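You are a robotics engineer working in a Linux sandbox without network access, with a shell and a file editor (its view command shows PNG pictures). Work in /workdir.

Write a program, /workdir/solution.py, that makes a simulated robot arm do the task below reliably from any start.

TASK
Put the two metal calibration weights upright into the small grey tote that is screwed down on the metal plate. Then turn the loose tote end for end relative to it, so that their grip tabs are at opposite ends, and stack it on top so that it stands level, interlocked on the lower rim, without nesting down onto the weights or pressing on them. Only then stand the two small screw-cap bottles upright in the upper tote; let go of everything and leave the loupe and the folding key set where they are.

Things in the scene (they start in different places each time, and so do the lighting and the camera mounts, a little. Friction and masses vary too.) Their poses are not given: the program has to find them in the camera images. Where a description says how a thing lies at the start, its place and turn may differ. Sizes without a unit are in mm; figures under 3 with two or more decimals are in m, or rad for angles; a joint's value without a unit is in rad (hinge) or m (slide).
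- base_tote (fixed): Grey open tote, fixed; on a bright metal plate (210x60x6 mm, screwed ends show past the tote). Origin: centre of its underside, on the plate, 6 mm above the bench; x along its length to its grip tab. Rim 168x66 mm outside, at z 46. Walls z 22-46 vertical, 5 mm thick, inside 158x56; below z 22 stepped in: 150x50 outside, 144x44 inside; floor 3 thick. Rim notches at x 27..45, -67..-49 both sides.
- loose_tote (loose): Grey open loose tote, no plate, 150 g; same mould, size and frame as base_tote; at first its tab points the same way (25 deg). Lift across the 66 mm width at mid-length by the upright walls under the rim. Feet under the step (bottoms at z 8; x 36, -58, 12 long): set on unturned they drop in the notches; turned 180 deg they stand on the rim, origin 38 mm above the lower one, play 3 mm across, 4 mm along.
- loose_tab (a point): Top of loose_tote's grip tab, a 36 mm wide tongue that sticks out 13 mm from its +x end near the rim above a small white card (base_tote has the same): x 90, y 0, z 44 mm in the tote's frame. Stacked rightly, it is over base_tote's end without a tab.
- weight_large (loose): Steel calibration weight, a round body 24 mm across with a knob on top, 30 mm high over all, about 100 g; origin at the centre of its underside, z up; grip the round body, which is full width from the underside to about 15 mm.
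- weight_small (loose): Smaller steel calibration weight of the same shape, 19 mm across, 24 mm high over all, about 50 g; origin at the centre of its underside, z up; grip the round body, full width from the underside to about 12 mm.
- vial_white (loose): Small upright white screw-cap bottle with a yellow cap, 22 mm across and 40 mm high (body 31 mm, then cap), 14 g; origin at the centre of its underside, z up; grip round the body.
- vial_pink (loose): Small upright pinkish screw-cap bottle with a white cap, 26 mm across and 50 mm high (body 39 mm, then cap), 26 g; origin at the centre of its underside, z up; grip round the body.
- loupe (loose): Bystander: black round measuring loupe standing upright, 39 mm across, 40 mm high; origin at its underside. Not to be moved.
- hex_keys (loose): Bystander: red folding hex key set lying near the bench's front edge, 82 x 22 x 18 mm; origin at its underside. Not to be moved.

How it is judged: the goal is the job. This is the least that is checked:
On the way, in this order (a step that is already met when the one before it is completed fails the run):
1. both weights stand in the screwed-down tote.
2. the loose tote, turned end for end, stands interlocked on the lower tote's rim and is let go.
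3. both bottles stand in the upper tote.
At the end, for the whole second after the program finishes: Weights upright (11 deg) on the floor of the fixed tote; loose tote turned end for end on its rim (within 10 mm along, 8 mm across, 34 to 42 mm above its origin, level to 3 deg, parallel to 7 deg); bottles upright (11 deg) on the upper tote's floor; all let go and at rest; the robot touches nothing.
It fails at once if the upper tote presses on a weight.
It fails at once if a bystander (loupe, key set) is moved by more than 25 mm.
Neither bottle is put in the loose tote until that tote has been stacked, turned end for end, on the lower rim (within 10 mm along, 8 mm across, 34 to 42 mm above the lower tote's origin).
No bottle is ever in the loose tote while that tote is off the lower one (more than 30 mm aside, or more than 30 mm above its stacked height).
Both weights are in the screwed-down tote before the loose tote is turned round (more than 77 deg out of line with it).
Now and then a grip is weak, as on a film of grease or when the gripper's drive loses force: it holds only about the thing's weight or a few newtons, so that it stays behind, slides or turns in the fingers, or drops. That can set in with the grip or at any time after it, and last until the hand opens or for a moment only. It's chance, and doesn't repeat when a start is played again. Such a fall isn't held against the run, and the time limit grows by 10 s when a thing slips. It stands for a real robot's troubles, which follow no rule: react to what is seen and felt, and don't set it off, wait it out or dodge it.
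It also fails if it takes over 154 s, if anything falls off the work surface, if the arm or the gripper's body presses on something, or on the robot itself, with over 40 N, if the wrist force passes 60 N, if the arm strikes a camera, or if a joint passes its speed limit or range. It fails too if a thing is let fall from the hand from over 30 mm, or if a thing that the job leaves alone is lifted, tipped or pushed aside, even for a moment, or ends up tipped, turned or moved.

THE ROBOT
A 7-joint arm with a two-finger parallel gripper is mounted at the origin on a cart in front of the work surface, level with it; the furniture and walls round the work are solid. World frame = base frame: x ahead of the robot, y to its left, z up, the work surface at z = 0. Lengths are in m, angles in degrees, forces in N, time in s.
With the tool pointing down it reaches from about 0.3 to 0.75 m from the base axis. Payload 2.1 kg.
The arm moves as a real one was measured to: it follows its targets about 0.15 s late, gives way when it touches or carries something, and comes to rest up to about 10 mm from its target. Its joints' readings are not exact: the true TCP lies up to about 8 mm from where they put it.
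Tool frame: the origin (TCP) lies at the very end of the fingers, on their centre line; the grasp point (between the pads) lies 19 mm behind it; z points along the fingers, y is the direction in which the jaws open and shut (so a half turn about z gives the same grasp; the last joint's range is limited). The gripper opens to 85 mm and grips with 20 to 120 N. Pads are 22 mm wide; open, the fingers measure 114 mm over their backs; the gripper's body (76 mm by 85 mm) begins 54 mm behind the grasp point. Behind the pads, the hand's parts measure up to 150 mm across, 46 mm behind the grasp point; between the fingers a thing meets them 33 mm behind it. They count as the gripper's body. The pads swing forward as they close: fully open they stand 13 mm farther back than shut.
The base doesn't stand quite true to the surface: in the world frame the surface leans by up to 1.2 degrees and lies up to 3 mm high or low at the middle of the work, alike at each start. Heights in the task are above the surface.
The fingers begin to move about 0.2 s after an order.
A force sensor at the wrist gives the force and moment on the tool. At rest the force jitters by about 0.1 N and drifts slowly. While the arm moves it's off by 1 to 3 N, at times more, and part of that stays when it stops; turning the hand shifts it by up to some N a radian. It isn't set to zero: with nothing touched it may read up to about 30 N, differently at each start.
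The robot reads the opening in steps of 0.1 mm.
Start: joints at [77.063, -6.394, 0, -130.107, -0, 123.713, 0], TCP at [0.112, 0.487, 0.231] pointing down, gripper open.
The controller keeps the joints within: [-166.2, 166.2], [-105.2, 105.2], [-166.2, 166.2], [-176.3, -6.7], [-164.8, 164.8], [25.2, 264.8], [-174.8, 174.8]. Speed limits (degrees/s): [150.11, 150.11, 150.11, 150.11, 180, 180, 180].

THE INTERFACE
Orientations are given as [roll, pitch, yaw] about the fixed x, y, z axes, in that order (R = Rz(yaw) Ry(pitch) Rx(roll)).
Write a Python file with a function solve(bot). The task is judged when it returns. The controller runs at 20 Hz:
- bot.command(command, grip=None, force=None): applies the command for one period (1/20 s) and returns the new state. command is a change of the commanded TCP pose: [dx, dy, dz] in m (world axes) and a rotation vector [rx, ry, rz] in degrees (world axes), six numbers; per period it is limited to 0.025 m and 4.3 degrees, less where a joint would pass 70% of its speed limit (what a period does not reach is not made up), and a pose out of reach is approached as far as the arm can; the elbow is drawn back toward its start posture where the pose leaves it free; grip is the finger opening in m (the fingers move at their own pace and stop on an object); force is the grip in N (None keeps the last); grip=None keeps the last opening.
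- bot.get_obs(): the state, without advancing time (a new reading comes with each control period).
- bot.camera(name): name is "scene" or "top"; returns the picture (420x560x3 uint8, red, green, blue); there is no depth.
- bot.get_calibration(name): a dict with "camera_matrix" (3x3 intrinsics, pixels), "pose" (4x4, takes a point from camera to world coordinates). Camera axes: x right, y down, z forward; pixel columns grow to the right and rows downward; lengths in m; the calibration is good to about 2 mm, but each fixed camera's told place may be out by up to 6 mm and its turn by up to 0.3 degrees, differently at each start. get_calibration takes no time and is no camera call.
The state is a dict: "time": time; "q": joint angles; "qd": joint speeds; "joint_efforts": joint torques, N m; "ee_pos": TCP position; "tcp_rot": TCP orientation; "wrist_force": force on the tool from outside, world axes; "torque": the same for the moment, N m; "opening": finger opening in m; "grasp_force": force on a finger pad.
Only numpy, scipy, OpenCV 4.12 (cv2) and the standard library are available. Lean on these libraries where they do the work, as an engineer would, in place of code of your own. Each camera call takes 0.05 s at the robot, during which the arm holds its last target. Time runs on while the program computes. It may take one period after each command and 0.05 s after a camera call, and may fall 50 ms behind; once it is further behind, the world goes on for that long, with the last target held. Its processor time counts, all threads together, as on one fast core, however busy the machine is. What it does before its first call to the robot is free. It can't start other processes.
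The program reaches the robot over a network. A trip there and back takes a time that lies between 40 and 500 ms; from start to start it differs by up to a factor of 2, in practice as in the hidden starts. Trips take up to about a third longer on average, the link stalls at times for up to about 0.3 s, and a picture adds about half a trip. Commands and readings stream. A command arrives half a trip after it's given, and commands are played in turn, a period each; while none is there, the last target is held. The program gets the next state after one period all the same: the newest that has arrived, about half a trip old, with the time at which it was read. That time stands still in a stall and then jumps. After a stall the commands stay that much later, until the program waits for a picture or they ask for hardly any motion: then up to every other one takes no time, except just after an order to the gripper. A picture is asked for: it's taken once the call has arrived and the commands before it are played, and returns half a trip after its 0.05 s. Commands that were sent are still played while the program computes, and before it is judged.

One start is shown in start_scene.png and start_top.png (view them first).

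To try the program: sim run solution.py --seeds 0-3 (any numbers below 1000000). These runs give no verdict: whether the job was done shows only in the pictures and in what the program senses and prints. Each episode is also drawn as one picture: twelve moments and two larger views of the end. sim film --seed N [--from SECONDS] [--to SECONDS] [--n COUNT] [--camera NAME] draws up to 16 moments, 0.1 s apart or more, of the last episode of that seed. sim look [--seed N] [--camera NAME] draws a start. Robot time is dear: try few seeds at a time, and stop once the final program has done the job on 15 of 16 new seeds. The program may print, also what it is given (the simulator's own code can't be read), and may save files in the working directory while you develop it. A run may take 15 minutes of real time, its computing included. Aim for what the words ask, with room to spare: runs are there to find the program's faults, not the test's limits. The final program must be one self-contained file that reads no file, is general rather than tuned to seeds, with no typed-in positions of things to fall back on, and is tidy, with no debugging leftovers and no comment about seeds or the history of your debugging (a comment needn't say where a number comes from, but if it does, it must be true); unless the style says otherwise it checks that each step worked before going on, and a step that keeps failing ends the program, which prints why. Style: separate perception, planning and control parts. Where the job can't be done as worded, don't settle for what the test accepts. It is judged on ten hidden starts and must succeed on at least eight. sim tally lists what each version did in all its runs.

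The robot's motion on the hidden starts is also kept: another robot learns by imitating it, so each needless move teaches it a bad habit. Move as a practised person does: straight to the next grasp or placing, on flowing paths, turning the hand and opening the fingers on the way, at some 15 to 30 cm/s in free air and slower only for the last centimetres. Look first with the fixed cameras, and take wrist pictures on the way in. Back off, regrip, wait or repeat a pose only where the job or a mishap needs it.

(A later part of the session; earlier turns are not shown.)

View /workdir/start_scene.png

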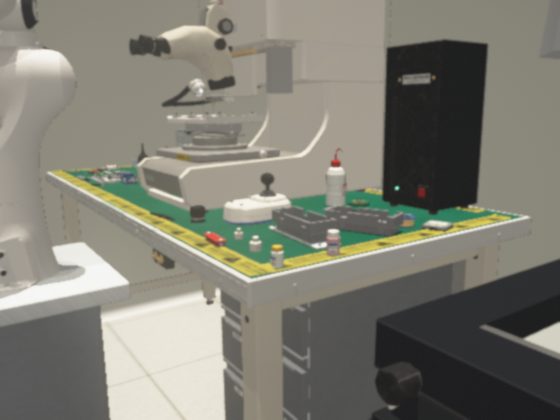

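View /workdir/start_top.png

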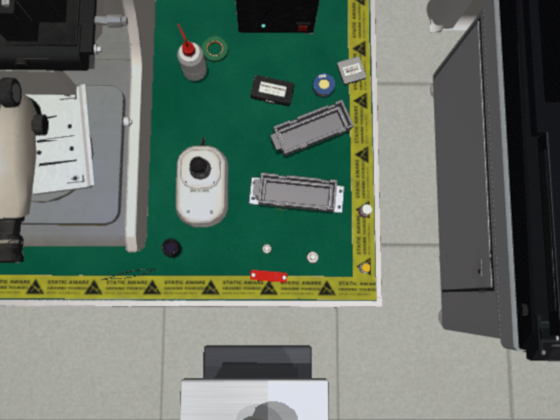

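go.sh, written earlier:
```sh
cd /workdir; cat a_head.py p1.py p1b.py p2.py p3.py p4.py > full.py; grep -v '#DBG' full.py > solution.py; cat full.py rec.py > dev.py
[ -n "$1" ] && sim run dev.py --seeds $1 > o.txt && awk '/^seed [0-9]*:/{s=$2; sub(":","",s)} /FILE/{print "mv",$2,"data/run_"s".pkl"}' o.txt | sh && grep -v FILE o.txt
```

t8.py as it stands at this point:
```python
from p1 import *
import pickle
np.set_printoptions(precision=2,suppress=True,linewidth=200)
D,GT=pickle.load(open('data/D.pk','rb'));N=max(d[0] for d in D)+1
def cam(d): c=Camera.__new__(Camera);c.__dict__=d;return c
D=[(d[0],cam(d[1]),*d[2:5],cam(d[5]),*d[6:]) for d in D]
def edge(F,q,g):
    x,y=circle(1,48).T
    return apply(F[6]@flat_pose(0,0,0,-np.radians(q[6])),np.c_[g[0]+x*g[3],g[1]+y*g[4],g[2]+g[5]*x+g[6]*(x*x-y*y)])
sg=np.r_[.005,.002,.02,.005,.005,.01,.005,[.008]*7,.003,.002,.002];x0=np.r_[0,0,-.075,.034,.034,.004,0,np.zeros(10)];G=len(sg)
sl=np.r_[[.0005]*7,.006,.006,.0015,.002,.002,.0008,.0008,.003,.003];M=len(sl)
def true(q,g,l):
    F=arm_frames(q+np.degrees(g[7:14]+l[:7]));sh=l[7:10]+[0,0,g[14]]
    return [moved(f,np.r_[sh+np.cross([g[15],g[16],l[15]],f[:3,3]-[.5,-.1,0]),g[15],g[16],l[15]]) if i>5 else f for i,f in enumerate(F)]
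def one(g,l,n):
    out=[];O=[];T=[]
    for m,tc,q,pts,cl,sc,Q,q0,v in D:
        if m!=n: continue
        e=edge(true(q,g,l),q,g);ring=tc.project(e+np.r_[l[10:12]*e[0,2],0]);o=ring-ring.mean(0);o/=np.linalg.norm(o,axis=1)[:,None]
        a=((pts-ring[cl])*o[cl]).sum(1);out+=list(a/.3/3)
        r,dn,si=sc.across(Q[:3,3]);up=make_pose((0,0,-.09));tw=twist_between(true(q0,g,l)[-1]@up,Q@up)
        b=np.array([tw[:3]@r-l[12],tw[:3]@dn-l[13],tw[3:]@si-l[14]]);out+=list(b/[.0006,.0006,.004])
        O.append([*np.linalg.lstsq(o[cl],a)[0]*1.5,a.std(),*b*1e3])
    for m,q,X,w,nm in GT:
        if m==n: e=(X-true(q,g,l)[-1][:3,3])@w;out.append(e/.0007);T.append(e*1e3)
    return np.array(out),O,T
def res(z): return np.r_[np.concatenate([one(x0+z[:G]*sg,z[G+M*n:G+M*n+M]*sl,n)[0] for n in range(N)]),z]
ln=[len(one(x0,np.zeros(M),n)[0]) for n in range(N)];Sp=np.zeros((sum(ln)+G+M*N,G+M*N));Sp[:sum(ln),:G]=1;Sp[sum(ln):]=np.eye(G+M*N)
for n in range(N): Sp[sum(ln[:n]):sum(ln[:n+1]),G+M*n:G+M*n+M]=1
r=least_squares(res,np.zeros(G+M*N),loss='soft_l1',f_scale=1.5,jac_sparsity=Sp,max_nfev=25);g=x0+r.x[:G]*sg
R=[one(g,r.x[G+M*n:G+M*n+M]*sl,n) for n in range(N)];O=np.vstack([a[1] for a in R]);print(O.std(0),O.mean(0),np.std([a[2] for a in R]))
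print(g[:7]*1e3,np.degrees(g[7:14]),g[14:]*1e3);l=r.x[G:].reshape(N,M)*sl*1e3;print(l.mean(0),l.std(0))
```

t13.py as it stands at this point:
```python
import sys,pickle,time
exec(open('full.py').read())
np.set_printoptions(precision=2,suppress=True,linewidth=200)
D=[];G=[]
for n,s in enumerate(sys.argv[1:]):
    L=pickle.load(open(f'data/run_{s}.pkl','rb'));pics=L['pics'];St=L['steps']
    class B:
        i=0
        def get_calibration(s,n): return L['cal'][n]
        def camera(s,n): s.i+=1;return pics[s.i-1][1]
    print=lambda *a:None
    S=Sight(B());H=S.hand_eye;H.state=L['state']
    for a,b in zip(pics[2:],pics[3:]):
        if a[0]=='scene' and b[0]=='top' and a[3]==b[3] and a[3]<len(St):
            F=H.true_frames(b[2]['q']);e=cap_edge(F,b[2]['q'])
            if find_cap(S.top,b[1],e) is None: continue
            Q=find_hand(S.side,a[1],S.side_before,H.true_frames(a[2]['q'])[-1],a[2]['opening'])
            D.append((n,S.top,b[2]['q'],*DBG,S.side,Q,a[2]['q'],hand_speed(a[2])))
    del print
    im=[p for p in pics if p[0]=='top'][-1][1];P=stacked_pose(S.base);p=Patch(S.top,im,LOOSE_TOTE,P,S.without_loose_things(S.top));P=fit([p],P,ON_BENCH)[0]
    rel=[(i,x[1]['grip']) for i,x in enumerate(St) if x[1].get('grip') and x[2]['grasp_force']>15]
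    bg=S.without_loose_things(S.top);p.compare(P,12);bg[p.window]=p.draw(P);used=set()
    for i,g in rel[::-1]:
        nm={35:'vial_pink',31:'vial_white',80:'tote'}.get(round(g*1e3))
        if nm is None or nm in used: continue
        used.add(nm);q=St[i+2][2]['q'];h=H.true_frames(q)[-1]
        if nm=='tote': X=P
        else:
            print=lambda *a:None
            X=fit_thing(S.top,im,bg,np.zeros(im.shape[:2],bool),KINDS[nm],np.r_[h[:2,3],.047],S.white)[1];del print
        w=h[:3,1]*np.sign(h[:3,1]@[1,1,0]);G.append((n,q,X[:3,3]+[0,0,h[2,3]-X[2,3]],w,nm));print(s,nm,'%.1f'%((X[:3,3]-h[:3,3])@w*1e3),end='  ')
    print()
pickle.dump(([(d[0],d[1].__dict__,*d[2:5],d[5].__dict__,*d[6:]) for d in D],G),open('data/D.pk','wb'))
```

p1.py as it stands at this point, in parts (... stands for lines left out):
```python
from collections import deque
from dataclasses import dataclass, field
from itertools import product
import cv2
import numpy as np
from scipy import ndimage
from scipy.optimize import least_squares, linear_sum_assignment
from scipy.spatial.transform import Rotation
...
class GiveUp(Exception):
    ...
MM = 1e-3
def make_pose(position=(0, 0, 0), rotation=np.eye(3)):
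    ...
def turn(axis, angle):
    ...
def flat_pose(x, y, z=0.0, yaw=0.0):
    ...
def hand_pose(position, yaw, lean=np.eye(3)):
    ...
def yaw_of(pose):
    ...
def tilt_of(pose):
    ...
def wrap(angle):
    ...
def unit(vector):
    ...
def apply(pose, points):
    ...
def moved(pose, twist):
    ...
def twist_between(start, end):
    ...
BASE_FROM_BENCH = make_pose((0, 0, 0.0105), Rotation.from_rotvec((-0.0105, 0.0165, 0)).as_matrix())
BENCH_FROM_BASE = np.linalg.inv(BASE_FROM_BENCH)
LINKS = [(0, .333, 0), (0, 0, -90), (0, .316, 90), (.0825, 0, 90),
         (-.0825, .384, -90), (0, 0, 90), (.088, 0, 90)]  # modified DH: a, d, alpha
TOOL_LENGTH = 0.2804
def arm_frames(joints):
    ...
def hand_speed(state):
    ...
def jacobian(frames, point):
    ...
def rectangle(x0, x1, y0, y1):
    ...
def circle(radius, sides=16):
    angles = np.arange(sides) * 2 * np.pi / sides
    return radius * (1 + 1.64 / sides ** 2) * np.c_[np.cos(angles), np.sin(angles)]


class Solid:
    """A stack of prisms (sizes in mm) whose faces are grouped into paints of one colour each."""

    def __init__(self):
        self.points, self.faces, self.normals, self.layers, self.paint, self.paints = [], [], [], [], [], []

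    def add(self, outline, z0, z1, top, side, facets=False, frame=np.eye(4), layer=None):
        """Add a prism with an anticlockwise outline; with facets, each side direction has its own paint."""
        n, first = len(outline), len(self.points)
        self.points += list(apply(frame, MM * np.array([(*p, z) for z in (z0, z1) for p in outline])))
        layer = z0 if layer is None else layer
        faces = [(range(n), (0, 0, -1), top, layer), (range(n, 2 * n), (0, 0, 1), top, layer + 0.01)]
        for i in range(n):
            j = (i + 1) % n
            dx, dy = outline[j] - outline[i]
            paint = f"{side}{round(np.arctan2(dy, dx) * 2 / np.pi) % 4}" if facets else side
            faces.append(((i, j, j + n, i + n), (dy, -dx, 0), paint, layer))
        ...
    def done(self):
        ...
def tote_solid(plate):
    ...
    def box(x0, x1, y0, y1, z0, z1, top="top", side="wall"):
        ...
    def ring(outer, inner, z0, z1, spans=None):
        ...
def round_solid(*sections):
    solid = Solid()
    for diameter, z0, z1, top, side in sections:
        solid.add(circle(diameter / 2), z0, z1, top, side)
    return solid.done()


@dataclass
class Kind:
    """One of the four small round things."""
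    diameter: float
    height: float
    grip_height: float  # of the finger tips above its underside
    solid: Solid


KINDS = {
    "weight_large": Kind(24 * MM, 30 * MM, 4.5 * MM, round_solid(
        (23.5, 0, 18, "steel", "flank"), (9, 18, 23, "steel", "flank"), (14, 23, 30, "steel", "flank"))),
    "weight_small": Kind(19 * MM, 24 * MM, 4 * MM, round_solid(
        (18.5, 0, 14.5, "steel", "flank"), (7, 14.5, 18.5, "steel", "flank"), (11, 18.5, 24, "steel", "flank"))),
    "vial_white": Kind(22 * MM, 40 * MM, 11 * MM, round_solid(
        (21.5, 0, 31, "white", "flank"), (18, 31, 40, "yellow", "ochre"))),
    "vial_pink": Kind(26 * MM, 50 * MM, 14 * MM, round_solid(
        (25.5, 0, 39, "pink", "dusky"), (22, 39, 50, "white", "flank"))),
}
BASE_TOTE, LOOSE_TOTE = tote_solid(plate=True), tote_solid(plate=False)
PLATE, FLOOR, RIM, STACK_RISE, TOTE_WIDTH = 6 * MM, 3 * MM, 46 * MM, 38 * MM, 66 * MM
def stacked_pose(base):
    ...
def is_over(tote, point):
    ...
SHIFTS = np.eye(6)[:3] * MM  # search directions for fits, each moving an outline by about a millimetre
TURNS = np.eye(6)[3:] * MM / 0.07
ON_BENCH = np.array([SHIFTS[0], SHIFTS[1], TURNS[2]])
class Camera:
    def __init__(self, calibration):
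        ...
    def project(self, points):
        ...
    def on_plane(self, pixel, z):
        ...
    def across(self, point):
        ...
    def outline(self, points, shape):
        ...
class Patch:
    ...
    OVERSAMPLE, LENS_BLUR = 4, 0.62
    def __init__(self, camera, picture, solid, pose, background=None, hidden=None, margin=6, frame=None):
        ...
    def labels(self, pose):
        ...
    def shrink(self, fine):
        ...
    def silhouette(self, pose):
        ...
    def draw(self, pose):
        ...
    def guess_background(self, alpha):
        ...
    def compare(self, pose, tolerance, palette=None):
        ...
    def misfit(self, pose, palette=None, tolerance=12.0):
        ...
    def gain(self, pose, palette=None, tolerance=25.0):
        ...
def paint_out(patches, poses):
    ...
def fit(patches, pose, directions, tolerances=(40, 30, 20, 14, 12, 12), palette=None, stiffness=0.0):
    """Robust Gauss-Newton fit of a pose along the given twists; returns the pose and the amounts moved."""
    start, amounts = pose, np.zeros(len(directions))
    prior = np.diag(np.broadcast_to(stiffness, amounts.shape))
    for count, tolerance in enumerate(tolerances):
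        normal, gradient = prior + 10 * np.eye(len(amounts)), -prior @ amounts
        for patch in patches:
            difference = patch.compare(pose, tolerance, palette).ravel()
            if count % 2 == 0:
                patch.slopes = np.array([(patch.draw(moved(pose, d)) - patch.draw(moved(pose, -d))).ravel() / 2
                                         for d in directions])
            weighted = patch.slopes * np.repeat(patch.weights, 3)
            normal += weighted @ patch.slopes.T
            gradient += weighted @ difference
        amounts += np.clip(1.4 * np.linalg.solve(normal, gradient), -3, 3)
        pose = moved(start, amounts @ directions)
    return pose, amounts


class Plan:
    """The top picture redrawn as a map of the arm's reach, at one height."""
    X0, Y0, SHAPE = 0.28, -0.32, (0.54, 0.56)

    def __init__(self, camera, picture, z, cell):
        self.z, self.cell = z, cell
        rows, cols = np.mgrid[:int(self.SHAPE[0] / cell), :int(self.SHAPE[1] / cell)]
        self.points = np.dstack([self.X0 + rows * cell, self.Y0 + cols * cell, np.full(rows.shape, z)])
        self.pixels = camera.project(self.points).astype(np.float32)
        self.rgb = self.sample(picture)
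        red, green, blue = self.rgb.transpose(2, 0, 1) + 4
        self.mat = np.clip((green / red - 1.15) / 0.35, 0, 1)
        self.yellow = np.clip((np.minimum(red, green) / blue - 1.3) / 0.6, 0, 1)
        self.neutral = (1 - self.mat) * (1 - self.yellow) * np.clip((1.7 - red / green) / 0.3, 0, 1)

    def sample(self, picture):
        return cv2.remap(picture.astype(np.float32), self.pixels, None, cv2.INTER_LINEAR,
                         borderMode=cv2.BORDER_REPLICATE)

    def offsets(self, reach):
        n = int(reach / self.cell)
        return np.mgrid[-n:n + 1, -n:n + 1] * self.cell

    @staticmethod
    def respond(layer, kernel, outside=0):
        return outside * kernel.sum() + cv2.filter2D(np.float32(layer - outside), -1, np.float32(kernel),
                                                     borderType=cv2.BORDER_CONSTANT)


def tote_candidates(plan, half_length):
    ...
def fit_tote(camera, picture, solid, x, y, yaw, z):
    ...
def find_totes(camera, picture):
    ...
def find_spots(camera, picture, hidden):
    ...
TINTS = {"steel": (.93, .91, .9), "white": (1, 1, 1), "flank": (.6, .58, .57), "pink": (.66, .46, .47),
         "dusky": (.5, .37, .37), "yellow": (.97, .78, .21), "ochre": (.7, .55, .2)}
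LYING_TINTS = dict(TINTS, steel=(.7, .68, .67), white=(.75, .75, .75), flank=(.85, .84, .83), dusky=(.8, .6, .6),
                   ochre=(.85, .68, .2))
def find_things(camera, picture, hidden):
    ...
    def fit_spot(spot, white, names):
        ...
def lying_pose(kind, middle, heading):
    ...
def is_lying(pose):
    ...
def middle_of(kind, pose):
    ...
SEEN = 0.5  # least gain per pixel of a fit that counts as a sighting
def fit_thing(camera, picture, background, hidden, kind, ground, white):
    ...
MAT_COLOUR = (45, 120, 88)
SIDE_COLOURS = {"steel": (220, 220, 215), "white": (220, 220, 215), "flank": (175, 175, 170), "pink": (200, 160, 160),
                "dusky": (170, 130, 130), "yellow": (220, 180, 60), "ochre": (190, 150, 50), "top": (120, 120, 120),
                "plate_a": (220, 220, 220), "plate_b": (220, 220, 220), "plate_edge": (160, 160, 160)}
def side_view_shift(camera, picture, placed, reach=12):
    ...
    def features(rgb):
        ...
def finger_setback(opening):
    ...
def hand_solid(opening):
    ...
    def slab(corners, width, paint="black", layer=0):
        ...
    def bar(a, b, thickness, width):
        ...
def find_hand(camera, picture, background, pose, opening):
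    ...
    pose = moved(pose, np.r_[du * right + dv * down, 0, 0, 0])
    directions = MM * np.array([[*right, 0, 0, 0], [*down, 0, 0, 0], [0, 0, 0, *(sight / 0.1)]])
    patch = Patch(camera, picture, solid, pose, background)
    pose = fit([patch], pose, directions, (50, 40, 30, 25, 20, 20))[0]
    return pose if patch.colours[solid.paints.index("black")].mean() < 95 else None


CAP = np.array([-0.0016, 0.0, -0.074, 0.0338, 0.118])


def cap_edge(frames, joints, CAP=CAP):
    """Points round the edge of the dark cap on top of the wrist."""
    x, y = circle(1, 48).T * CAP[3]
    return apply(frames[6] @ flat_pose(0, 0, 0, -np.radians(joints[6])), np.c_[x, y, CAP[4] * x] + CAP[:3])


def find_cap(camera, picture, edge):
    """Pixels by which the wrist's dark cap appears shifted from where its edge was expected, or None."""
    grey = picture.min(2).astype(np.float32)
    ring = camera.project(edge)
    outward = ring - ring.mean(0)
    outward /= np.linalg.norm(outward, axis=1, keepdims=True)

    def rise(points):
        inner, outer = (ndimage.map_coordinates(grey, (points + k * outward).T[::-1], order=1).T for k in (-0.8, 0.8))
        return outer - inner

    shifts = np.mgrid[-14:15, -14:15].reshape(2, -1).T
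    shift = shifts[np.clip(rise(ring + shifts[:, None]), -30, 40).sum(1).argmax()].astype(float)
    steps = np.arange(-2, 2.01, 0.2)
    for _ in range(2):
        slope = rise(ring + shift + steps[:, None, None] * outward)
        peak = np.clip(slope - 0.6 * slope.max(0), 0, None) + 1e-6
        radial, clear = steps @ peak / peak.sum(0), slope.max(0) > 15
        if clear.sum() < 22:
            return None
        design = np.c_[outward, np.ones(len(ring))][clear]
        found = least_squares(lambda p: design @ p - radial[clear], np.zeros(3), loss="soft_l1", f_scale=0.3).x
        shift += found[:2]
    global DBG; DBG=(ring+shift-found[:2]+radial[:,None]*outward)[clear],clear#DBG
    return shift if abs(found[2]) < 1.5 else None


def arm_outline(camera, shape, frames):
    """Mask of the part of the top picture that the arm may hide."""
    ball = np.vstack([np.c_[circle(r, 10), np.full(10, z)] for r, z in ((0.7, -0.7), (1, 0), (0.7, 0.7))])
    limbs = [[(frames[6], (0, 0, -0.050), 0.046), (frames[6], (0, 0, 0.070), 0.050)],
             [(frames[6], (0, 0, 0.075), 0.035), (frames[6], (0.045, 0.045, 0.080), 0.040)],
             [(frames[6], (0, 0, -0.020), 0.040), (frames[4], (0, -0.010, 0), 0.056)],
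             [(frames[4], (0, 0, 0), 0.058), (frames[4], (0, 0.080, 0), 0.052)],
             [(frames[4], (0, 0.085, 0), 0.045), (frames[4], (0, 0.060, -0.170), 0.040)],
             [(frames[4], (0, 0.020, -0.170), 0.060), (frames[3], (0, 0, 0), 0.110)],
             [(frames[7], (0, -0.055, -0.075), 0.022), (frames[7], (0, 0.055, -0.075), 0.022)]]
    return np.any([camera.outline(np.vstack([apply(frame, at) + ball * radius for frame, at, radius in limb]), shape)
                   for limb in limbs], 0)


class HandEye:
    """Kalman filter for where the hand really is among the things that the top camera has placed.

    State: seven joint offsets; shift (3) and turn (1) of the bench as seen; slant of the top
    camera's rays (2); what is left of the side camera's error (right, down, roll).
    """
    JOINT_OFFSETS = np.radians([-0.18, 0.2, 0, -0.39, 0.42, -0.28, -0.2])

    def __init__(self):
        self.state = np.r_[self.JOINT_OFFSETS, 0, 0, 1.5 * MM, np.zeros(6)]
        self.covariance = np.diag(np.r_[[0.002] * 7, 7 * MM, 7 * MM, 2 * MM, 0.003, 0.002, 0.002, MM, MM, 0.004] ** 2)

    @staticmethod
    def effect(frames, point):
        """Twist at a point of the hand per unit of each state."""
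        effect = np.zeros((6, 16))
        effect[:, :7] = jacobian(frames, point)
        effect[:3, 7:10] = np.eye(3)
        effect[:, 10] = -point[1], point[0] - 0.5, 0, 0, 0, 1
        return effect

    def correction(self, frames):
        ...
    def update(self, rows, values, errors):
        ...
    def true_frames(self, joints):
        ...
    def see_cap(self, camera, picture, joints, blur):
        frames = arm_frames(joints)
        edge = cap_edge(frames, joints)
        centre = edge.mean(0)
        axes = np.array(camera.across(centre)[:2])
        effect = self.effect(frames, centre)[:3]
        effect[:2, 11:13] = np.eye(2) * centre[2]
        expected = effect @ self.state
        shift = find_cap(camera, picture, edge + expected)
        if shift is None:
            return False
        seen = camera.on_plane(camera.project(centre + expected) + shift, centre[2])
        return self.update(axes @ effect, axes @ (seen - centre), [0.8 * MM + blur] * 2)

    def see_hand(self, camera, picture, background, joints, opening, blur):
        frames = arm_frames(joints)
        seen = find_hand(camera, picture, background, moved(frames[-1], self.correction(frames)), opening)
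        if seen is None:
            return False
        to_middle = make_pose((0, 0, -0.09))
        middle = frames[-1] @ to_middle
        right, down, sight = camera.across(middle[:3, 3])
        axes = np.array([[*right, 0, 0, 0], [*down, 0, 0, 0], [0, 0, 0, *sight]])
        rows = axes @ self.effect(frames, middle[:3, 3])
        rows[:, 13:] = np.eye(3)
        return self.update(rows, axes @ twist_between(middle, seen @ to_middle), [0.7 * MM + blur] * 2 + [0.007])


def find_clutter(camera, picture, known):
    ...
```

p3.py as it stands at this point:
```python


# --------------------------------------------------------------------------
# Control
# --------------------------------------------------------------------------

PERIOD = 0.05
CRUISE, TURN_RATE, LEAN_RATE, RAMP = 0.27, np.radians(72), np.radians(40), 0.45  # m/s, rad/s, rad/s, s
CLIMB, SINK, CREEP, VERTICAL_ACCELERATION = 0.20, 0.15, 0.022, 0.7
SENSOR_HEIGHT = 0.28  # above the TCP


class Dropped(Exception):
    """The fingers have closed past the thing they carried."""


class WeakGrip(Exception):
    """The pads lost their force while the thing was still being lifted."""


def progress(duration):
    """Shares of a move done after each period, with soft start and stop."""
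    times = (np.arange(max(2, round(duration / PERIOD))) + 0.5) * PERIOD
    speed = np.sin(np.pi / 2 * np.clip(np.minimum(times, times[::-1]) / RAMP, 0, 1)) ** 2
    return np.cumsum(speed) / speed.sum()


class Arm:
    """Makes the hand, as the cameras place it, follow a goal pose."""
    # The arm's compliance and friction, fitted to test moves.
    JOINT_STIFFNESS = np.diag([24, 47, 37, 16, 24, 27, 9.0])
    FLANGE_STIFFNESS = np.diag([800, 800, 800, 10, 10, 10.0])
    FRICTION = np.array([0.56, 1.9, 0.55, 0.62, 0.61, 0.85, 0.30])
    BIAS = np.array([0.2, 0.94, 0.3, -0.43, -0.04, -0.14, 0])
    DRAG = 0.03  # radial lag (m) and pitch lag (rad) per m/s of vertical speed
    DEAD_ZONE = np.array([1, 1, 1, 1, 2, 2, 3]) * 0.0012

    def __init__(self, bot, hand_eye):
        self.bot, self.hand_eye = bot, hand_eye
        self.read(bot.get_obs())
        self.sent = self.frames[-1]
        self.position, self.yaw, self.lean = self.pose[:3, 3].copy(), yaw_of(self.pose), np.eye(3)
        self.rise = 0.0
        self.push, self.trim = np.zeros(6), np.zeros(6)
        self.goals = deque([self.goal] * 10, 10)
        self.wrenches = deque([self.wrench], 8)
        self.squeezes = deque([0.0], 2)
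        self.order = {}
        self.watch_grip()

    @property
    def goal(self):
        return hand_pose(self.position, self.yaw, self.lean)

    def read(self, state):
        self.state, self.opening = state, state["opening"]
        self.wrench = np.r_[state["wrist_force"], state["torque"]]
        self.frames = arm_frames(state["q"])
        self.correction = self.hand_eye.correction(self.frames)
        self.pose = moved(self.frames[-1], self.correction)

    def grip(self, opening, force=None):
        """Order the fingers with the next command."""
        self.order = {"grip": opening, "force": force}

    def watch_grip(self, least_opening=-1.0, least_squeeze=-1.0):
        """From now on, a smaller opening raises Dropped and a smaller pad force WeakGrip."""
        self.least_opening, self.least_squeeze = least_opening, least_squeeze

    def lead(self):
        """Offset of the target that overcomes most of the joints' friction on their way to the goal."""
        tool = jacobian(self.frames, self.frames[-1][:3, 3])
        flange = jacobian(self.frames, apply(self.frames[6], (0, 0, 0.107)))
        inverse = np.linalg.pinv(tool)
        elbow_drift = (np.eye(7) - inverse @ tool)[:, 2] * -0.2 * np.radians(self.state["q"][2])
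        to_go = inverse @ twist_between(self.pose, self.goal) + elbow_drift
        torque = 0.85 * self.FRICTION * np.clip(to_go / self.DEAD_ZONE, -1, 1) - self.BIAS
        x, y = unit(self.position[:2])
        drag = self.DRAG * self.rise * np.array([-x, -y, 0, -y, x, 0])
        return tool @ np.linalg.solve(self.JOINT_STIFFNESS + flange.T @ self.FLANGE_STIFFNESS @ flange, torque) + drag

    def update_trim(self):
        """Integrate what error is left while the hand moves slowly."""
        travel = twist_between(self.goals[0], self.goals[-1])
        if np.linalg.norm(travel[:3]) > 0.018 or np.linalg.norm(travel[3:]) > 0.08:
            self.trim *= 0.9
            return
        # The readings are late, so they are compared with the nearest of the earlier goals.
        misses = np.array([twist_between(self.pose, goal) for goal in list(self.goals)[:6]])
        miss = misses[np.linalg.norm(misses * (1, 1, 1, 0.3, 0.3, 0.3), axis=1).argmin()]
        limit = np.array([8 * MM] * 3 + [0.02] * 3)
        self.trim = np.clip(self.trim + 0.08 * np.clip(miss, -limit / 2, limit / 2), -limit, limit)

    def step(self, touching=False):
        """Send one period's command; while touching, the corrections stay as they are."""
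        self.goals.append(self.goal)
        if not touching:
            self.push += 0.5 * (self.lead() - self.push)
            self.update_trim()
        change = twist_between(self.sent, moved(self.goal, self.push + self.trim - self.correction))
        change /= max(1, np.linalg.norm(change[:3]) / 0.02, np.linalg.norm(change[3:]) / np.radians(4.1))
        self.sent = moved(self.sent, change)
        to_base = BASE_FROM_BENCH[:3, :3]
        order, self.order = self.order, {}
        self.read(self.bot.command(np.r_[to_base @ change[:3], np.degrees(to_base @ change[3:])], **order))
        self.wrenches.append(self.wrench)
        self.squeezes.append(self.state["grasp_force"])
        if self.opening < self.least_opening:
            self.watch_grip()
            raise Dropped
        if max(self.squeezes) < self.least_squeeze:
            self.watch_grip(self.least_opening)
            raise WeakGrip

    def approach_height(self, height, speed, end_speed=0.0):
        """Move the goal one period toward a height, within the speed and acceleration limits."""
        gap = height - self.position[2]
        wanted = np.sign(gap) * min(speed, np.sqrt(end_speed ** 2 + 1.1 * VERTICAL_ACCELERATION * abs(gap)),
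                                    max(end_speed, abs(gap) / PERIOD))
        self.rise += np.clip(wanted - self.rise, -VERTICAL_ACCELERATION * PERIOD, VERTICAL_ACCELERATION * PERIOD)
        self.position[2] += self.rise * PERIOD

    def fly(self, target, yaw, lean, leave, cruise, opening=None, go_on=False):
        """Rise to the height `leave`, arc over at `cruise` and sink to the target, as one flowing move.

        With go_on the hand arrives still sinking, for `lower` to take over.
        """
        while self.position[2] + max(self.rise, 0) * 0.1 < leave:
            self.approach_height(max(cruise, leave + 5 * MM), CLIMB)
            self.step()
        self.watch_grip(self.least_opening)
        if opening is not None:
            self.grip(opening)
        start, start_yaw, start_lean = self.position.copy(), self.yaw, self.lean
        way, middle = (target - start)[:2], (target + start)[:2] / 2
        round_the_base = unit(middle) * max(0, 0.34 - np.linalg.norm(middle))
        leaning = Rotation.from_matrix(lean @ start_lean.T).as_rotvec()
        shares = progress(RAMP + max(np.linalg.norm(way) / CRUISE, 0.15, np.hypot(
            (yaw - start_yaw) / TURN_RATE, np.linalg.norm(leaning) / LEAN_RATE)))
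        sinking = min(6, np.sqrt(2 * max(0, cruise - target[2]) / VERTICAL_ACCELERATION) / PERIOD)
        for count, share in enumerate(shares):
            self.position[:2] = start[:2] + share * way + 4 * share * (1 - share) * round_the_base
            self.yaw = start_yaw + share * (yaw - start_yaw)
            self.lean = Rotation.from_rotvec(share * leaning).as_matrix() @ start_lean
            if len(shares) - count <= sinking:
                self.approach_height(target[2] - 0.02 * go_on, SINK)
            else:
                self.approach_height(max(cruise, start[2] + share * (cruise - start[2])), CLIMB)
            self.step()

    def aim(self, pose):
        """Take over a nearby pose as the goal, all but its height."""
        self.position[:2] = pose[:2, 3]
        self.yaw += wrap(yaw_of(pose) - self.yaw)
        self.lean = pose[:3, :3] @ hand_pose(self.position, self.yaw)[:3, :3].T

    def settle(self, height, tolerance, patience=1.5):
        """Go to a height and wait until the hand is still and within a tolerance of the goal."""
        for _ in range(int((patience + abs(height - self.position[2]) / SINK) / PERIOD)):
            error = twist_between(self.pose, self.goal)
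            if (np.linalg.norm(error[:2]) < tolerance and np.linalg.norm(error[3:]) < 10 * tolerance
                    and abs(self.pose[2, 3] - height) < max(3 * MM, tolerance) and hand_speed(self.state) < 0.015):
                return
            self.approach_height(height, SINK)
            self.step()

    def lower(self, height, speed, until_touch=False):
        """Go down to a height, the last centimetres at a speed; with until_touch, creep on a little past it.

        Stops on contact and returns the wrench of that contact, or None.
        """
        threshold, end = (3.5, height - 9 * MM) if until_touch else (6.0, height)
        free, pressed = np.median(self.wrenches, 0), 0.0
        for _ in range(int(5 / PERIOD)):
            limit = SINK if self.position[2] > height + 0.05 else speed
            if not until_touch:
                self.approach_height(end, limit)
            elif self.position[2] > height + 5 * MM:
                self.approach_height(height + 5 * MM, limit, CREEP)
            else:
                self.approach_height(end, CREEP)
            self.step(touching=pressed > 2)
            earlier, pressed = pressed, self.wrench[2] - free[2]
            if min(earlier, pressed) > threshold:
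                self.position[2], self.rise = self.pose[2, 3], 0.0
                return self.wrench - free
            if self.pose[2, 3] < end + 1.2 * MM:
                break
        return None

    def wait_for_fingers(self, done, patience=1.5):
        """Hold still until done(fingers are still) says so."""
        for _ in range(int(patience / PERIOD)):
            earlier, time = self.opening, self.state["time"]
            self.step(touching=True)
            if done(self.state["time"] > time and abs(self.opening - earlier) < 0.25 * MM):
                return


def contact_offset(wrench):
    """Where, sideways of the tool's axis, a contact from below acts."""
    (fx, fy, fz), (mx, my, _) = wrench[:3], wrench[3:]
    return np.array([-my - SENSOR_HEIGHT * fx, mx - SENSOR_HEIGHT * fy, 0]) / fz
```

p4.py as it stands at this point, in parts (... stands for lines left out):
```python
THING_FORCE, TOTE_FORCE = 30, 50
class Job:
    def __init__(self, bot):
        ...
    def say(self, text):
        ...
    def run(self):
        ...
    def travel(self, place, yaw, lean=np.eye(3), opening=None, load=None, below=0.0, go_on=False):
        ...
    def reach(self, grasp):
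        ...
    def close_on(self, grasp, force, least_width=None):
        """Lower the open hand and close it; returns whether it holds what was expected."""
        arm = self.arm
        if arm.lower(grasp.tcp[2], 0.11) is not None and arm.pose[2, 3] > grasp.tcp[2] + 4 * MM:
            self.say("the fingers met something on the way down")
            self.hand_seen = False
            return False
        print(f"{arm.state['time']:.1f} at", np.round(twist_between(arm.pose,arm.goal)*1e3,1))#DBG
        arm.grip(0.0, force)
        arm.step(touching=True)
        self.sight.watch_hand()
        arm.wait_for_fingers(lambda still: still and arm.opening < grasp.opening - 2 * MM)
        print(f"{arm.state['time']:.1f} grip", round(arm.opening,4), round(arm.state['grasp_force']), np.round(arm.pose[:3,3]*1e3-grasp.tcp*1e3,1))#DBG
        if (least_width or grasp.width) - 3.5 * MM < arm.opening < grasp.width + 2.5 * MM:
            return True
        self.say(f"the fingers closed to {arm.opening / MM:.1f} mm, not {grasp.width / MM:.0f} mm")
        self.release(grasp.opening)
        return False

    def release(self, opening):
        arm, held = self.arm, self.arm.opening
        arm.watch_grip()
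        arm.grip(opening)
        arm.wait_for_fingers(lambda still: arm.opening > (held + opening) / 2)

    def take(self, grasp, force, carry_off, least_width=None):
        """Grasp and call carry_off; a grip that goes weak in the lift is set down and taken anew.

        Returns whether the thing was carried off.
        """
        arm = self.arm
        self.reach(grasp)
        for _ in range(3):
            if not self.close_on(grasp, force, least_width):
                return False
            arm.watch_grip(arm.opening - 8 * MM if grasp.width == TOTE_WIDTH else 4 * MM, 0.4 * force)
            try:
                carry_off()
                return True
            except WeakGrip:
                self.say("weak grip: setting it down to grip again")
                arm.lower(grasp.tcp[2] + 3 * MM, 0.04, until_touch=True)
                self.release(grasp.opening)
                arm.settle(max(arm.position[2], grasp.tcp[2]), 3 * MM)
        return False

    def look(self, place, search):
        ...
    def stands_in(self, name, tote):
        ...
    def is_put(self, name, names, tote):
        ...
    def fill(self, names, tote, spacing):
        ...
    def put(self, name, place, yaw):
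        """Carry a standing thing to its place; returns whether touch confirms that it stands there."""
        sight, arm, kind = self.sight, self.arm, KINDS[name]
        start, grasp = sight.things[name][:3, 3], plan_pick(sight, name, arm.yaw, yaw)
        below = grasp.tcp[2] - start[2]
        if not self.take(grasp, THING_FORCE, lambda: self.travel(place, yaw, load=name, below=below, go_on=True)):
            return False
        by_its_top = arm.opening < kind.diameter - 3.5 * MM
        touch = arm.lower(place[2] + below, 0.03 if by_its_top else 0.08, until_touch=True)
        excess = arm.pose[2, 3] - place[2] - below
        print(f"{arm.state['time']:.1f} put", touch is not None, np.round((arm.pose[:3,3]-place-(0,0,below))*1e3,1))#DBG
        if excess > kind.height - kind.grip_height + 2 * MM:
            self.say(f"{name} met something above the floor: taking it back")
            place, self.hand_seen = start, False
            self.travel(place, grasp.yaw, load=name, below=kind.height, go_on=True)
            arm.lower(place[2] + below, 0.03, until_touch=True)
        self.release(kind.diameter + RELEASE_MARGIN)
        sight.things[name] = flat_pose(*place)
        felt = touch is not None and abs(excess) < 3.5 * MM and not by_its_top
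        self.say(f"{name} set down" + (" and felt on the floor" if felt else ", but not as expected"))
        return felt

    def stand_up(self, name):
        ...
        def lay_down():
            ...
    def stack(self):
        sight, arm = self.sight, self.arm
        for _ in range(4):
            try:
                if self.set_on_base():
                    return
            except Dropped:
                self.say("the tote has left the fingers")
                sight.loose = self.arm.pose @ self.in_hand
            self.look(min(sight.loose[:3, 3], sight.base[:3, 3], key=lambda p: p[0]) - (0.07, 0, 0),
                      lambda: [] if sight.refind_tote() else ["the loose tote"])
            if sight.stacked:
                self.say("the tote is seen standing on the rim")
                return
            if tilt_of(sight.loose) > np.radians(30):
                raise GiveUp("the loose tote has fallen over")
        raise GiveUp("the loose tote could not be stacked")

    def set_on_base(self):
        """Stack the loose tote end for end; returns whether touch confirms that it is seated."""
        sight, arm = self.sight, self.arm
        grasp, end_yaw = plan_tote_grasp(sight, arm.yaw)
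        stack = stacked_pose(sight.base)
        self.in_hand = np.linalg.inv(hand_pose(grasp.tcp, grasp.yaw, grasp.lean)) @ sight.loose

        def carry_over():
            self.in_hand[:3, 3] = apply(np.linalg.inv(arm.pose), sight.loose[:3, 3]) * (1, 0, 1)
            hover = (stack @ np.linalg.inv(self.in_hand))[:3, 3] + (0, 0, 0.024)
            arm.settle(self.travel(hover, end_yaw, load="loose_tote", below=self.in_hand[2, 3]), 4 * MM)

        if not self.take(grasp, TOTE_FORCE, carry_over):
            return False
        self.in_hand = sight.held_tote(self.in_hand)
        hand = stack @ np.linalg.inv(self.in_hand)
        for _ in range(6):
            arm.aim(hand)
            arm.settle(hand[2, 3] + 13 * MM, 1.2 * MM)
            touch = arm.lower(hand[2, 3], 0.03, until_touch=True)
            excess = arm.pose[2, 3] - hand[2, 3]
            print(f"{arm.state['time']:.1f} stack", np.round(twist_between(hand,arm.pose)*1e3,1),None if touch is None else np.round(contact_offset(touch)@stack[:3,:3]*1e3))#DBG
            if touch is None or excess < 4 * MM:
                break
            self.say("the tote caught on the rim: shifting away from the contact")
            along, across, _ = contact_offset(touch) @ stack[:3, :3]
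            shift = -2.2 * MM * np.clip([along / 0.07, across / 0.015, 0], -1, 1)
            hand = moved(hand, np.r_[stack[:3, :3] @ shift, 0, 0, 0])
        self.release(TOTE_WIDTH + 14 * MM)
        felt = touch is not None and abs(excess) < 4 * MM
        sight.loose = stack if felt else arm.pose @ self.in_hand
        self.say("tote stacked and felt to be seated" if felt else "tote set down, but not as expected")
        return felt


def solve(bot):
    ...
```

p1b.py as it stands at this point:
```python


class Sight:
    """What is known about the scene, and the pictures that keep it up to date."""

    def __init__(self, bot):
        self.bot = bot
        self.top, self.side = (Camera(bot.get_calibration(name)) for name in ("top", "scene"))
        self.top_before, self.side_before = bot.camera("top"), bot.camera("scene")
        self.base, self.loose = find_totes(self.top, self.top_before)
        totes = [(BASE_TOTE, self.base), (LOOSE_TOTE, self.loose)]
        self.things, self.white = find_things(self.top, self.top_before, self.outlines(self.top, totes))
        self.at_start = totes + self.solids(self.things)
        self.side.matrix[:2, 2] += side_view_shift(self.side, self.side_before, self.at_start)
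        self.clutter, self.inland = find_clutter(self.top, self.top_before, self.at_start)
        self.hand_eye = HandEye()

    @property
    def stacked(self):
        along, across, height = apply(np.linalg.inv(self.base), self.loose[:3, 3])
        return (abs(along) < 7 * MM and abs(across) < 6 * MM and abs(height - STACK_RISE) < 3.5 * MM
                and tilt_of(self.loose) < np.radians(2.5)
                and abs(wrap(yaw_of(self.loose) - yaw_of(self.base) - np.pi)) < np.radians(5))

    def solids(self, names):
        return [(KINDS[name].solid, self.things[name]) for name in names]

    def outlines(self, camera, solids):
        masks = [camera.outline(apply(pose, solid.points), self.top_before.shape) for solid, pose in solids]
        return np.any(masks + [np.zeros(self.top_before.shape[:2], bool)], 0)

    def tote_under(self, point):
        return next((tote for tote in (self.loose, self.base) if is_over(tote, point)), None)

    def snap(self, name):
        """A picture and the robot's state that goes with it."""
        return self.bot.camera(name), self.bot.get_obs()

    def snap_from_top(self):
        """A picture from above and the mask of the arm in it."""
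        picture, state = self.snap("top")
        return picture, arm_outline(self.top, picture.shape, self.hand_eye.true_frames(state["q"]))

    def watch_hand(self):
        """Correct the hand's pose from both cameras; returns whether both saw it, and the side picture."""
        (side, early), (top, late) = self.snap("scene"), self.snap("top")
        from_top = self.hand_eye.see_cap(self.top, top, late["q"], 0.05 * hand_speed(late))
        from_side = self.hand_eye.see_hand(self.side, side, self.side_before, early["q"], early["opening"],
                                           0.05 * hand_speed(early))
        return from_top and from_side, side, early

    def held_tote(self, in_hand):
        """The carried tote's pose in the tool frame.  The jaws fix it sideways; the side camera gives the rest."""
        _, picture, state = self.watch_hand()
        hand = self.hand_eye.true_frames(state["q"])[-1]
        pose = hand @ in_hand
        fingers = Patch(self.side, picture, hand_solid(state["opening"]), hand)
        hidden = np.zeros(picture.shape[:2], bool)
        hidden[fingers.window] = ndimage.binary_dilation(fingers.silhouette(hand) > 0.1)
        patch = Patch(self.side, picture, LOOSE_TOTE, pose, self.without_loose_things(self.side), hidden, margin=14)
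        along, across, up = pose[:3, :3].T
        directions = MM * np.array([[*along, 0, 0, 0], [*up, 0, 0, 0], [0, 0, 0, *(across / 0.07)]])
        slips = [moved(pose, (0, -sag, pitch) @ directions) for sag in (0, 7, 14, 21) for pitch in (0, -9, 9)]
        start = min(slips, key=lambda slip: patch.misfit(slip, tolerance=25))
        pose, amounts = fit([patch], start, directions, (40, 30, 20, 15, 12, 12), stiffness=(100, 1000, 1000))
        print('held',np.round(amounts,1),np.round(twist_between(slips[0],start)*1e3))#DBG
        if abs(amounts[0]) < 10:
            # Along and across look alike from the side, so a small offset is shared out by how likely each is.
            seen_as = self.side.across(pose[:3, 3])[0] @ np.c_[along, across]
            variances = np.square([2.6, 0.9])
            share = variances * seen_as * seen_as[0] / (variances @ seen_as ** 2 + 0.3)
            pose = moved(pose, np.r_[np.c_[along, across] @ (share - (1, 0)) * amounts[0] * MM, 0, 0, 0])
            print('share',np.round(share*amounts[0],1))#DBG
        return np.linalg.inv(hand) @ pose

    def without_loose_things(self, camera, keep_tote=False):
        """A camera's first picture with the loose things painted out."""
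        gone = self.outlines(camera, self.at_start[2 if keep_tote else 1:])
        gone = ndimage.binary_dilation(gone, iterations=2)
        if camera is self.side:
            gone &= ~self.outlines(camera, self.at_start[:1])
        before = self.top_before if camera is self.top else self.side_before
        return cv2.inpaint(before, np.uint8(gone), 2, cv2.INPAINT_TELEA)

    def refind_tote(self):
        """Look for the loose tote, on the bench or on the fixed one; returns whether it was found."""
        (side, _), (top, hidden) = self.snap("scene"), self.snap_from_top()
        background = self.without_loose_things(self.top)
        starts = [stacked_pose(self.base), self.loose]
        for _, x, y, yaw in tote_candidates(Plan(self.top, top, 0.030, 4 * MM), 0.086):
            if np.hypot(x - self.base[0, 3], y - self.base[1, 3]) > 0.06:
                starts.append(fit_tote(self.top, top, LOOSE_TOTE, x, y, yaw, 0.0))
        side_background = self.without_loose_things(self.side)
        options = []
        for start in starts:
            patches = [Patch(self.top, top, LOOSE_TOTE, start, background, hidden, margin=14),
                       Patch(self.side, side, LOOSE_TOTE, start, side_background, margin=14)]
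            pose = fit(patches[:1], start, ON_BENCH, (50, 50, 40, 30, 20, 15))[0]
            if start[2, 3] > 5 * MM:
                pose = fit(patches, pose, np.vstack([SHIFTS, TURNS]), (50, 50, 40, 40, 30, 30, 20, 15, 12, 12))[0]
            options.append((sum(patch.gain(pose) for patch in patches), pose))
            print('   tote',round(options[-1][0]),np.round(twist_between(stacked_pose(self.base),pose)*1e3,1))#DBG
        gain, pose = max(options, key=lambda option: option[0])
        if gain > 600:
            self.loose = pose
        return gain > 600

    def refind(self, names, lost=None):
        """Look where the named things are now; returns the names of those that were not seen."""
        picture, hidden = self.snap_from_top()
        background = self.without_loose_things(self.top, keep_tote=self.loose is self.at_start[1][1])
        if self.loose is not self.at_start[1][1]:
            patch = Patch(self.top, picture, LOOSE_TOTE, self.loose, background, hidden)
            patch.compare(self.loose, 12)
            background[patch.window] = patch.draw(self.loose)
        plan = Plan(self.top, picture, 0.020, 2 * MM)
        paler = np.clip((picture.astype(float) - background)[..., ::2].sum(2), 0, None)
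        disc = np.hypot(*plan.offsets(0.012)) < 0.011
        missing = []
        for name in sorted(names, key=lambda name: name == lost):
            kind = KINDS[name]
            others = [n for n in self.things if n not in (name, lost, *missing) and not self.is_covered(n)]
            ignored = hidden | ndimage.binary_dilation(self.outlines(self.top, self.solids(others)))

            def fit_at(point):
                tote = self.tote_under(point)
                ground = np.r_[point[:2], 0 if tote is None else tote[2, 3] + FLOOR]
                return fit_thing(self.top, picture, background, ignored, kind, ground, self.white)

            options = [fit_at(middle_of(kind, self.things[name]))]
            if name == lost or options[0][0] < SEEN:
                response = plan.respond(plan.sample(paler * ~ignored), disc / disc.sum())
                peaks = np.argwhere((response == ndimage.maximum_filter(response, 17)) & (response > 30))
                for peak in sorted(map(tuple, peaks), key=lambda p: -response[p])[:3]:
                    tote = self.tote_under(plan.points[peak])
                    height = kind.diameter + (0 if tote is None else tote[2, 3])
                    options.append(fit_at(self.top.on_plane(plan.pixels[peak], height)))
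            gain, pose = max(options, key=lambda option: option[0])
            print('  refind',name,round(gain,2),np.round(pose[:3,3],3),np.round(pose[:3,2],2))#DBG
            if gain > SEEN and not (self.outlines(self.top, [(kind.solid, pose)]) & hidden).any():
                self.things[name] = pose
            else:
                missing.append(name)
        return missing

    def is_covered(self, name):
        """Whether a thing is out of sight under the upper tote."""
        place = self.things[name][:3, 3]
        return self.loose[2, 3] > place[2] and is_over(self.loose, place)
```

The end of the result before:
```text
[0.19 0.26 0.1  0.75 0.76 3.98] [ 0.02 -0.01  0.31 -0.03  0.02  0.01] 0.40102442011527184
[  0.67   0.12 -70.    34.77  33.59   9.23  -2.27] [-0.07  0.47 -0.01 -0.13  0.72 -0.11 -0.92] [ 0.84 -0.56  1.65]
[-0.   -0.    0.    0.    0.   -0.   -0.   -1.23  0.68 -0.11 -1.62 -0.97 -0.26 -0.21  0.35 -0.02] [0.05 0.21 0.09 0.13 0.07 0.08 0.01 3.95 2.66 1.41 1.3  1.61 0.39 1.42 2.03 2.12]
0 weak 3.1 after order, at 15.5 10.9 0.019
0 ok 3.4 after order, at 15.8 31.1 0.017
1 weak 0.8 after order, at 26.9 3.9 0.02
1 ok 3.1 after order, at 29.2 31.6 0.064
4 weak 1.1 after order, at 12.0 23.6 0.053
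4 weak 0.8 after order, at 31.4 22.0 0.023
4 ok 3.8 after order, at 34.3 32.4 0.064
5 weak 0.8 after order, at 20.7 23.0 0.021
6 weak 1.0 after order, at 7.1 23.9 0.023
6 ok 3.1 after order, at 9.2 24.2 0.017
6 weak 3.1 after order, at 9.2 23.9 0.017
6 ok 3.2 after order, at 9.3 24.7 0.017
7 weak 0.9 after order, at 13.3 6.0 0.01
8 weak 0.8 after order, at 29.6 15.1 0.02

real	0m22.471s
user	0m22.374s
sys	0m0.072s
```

```bash
cd /workdir; export OPENBLAS_NUM_THREADS=1; sed -i "s/w,nm));print(s,nm/w,yaw_of(X) if nm=='tote' else None));print(s,nm/" t13.py; python3 t13.py 0 1 2 3 4 5 6 7 8 9 10 11 >/dev/null
python3 - <<'E'
s=open('t8.py').read()
s=s.replace("        if m==n: e=","        if m==n and nm is not None: out.append(wrap(2*(nm-yaw_of(true(q,g,l)[-1])))/2/.005)\n        if m==n: e=").replace(".003,.002,.002];x0",".003,1e-6,1e-6];x0").replace("max_nfev=25","max_nfev=60,tr_options=dict(atol=1e-10,btol=1e-10)")
open('t8.py','w').write(s)
E
python3 t8.py
```

```text
[0.2  0.26 0.1  0.75 0.78 4.08] [ 0.02 -0.01  0.31 -0.03  0.02 -0.13] 0.40159135434988236
[  1.07   0.08 -69.66  34.77  33.6    9.28  -2.3 ] [-0.06  0.53 -0.01 -0.16  0.7  -0.02 -0.49] [ 1.36 -0.    0.  ]
[-0.   -0.    0.    0.    0.   -0.   -0.   -0.94  0.76 -0.1  -1.28 -0.79 -0.23 -0.22 -0.16 -0.06] [0.05 0.2  0.09 0.13 0.09 0.08 0.05 3.95 2.68 1.4  1.26 1.61 0.39 1.41 2.05 2.09]
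```

```bash
cd /workdir; export OPENBLAS_NUM_THREADS=1; python3 - <<'E'
s=open('p1.py').read()
a=s.index('CAP = np.array');b=s.index('def find_cap')
s=s[:a]+'''def cap_edge(frames, joints):
    """Points round the edge of the dark cap on top of the wrist, a slanting and slightly bent oval."""
    x, y = circle(1, 48).T
    edge = MM * np.c_[1.0 + 34.8 * x, 33.6 * y, -69.7 + 9.3 * x - 2.3 * (x * x - y * y)]
    return apply(frames[6] @ flat_pose(0, 0, 0, -np.radians(joints[6])), edge)


'''+s[b:]
a=s.index('    JOINT_OFFSETS =');b=s.index('    @staticmethod\n    def effect')
s=s[:a]+'''
    def __init__(self):
        # The starting values are means over recorded runs.
        self.state = np.r_[np.radians([-0.06, 0.53, 0, -0.16, 0.7, -0.02, -0.49]), 0, 0, 1.3 * MM, 0,
                           -0.001, -0.0007, 0, 0, 0]
        self.covariance = np.diag(np.r_[[0.0012] * 7, 7 * MM, 7 * MM, 2 * MM, 0.003, 0.002, 0.002,
                                        0.7 * MM, 1.3 * MM, 0.003] ** 2)

'''+s[b:]
s=s.replace("[0.8 * MM + blur] * 2)","[0.6 * MM + blur] * 2)").replace("[0.7 * MM + blur] * 2 + [0.007]","[0.8 * MM + blur] * 2 + [0.006]")
open('p1.py','w').write(s)

s=open('p3.py').read()
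a=s.index('    def lower(');b=s.index('    def wait_for_fingers')
s=s[:a]+'''    def lower(self, height, speed, until_touch=False):
        """Go down to a height, the last centimetres at a speed; with until_touch, creep on a little past it.

        Stops on contact and returns it, or None.  A weak grip gives way at a low force, so a light
        but lasting push also counts.
        """
        light, firm, end = (1.8, 3.5, height - 9 * MM) if until_touch else (4.0, 6.0, height)
        free, pushes, at_end = np.median(self.wrenches, 0), [], 0
        while self.pose[2, 3] > end + 1.2 * MM and at_end < 20:
            limit = SINK if self.position[2] > height + 0.05 else speed
            if not until_touch:
                self.approach_height(end, limit)
            elif self.position[2] > height + 5 * MM:
                self.approach_height(height + 5 * MM, limit, CREEP)
            else:
                self.approach_height(end, CREEP)
            at_end += self.position[2] < end + MM
            time = self.state["time"]
            self.step(touching=bool(pushes))
            if self.state["time"] == time:
                continue
            wrench = self.wrench - free
            pushes = pushes + [(wrench[2], self.pose[2, 3])] if wrench[2] > light else []
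            if len(pushes) > 1 and min(force for force, _ in pushes[-2:]) > firm or len(pushes) > 6 and self.rise > -0.03:
                self.position[2], self.rise = self.pose[2, 3], 0.0
                return Contact(min(pushes[0][1], self.pose[2, 3] + 6 * MM), wrench)
        return None

'''+s[b:s.index('\n\ndef contact_offset')]
s=s.replace("def progress(",'''@dataclass
class Contact:
    height: float  # of the TCP when it began
    wrench: np.ndarray

    def offset(self):
        """Where, sideways of the tool's axis, it acts."""
        fx, fy, fz, mx, my, _ = self.wrench
        return np.array([-my - SENSOR_HEIGHT * fx, mx - SENSOR_HEIGHT * fy, 0]) / fz


def progress(''')
s=s.replace("np.clip(miss, -limit / 2, limit / 2)","np.clip(miss, -limit / 4, limit / 4)")
s=s.replace("        self.rise = 0.0\n        self.push","        self.rise, self.payload = 0.0, 0.0  # m/s, N\n        self.push").replace("-1, 1) - self.BIAS\n","-1, 1) - self.BIAS + self.payload * tool[2]\n")
s=s.replace("            self.watch_grip(self.least_opening)\n            raise WeakGrip","            self.watch_grip(self.least_opening)\n            self.rise = 0.0\n            raise WeakGrip").replace("            self.watch_grip()\n            raise Dropped","            self.watch_grip()\n            self.payload = 0.0\n            raise Dropped")
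open('p3.py','w').write(s)

s=open('p4.py').read()
s=s.replace("0.4 * force","0.75 * force").replace("grasp.tcp[2] + 3 * MM, 0.04","grasp.tcp[2] + 3 * MM, 0.05")
s=s.replace("        arm.watch_grip()\n        arm.grip(opening)","        arm.watch_grip()\n        arm.payload = 0.0\n        arm.grip(opening)")
s=s.replace("        excess = arm.pose[2, 3] - place[2] - below","        excess = touch.height - place[2] - below if touch else -np.inf").replace("excess = arm.pose[2, 3] - hand[2, 3]","excess = touch.height - hand[2, 3] if touch else -np.inf")
s=s.replace("touch is not None, np.round((arm.pose","round(excess*1e3,1), np.round((arm.pose").replace('stack", np','stack", round(excess*1e3,1),np')
s=s.replace("felt = touch is not None and abs(excess) < 3.5 * MM and","felt = abs(excess) < 4 * MM and").replace("felt = touch is not None and abs(excess) < 4 * MM","felt = abs(excess) < 4 * MM").replace("if touch is None or excess < 4 * MM","if excess < 4 * MM")
s=s.replace("contact_offset(touch)","touch.offset()")
s=s.replace("if arm.lower(grasp.tcp[2], 0.11) is not None and arm.pose[2, 3] > grasp.tcp[2] + 4 * MM:","touch = arm.lower(grasp.tcp[2], 0.11)\n        if touch and touch.height > grasp.tcp[2] + 6 * MM:")
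s=s.replace("+ (0, 0, 0.024)\n","+ (0, 0, 0.022)\n            arm.payload = 1.5\n")
s=s.replace('''        for _ in range(6):
            arm.aim(hand)
            arm.settle(hand[2, 3] + 13 * MM, 1.2 * MM)
''','''        for attempt in range(6):
            arm.aim(hand)
            if attempt or np.linalg.norm(twist_between(arm.pose, arm.goal) * (1, 1, 0, 0.2, 0.2, 0.2)) > 5 * MM:
                arm.settle(hand[2, 3] + 13 * MM, 1.2 * MM)
''').replace("touch = arm.lower(hand[2, 3], 0.03,","touch = arm.lower(hand[2, 3], CREEP,").replace("below=self.in_hand[2, 3]), 4 * MM)","below=self.in_hand[2, 3]), 3 * MM)")
s=s.replace('''                self.say("the tote is seen standing on the rim")
''','''                self.say("the tote is seen standing on the rim")
                sight.loose = flat_pose(*sight.loose[:2, 3], PLATE + STACK_RISE, yaw_of(sight.loose))
''')
open('p4.py','w').write(s)
s=open('p1b.py').read()
s=s.replace("abs(height - STACK_RISE) < 3.5 * MM","abs(height - STACK_RISE) < 4.5 * MM").replace("np.radians(2.5)","np.radians(3)")
open('p1b.py','w').write(s)
E
bash go.sh; cat > t14.py <<'E'
import sys,pickle,time
exec(open('full.py').read())
np.set_printoptions(precision=1,suppress=True,linewidth=200)
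D,GT=pickle.load(open('data/D.pk','rb'));E=[]
for n in range(12):
    L=pickle.load(open(f'data/run_{n}.pkl','rb'));pics=L['pics'];St=L['steps']
    class B:
        i=0
        def get_calibration(s,n): return L['cal'][n]
        def camera(s,n): s.i+=1;return pics[s.i-1][1]
        def get_obs(s): return pics[s.i-1][2]
    print=lambda *a:None
    b=B();S=Sight(b);S.watch_hand();st=S.hand_eye.state.copy()
    e1=[(X-S.hand_eye.true_frames(q)[-1][:3,3])@w*1e3 for m,q,X,w,_ in GT if m==n]
    for k in range(4):
        while pics[b.i][0]!='scene': b.i+=1
        S.watch_hand()
    del print
    E.append(e1+[(X-S.hand_eye.true_frames(q)[-1][:3,3])@w*1e3 for m,q,X,w,_ in GT if m==n])
E=np.array(E);print(E.T,E.mean(0),E.std(0))
E
python3 t14.py
```

```text
[[-0.4  1.   1.7 -1.5 -0.7 -0.8 -0.1  1.3  0.3 -0.8  1.4 -0.9]
 [-0.1  0.9  0.9 -1.1 -0.3 -1.4 -0.   1.3  0.5 -0.8  1.6 -0.3]
 [-0.7  0.1  1.5  0.6 -1.1 -1.4  0.4  1.   0.5  0.   0.9 -0.5]
 [ 0.3  0.3  1.9 -1.7 -0.6 -0.6 -0.3  1.2 -0.1 -0.4  1.  -0.8]
 [ 0.6  0.2  1.1 -1.3 -0.2 -1.1 -0.2  1.2  0.1 -0.4  1.2 -0.1]
 [ 0.3  0.4  1.1  0.8 -0.5 -1.2  0.1  0.9  0.2  0.1  0.7 -0.3]] [0.  0.1 0.1 0.  0.1 0.2] [1.  0.9 0.8 0.9 0.8 0.6]
```

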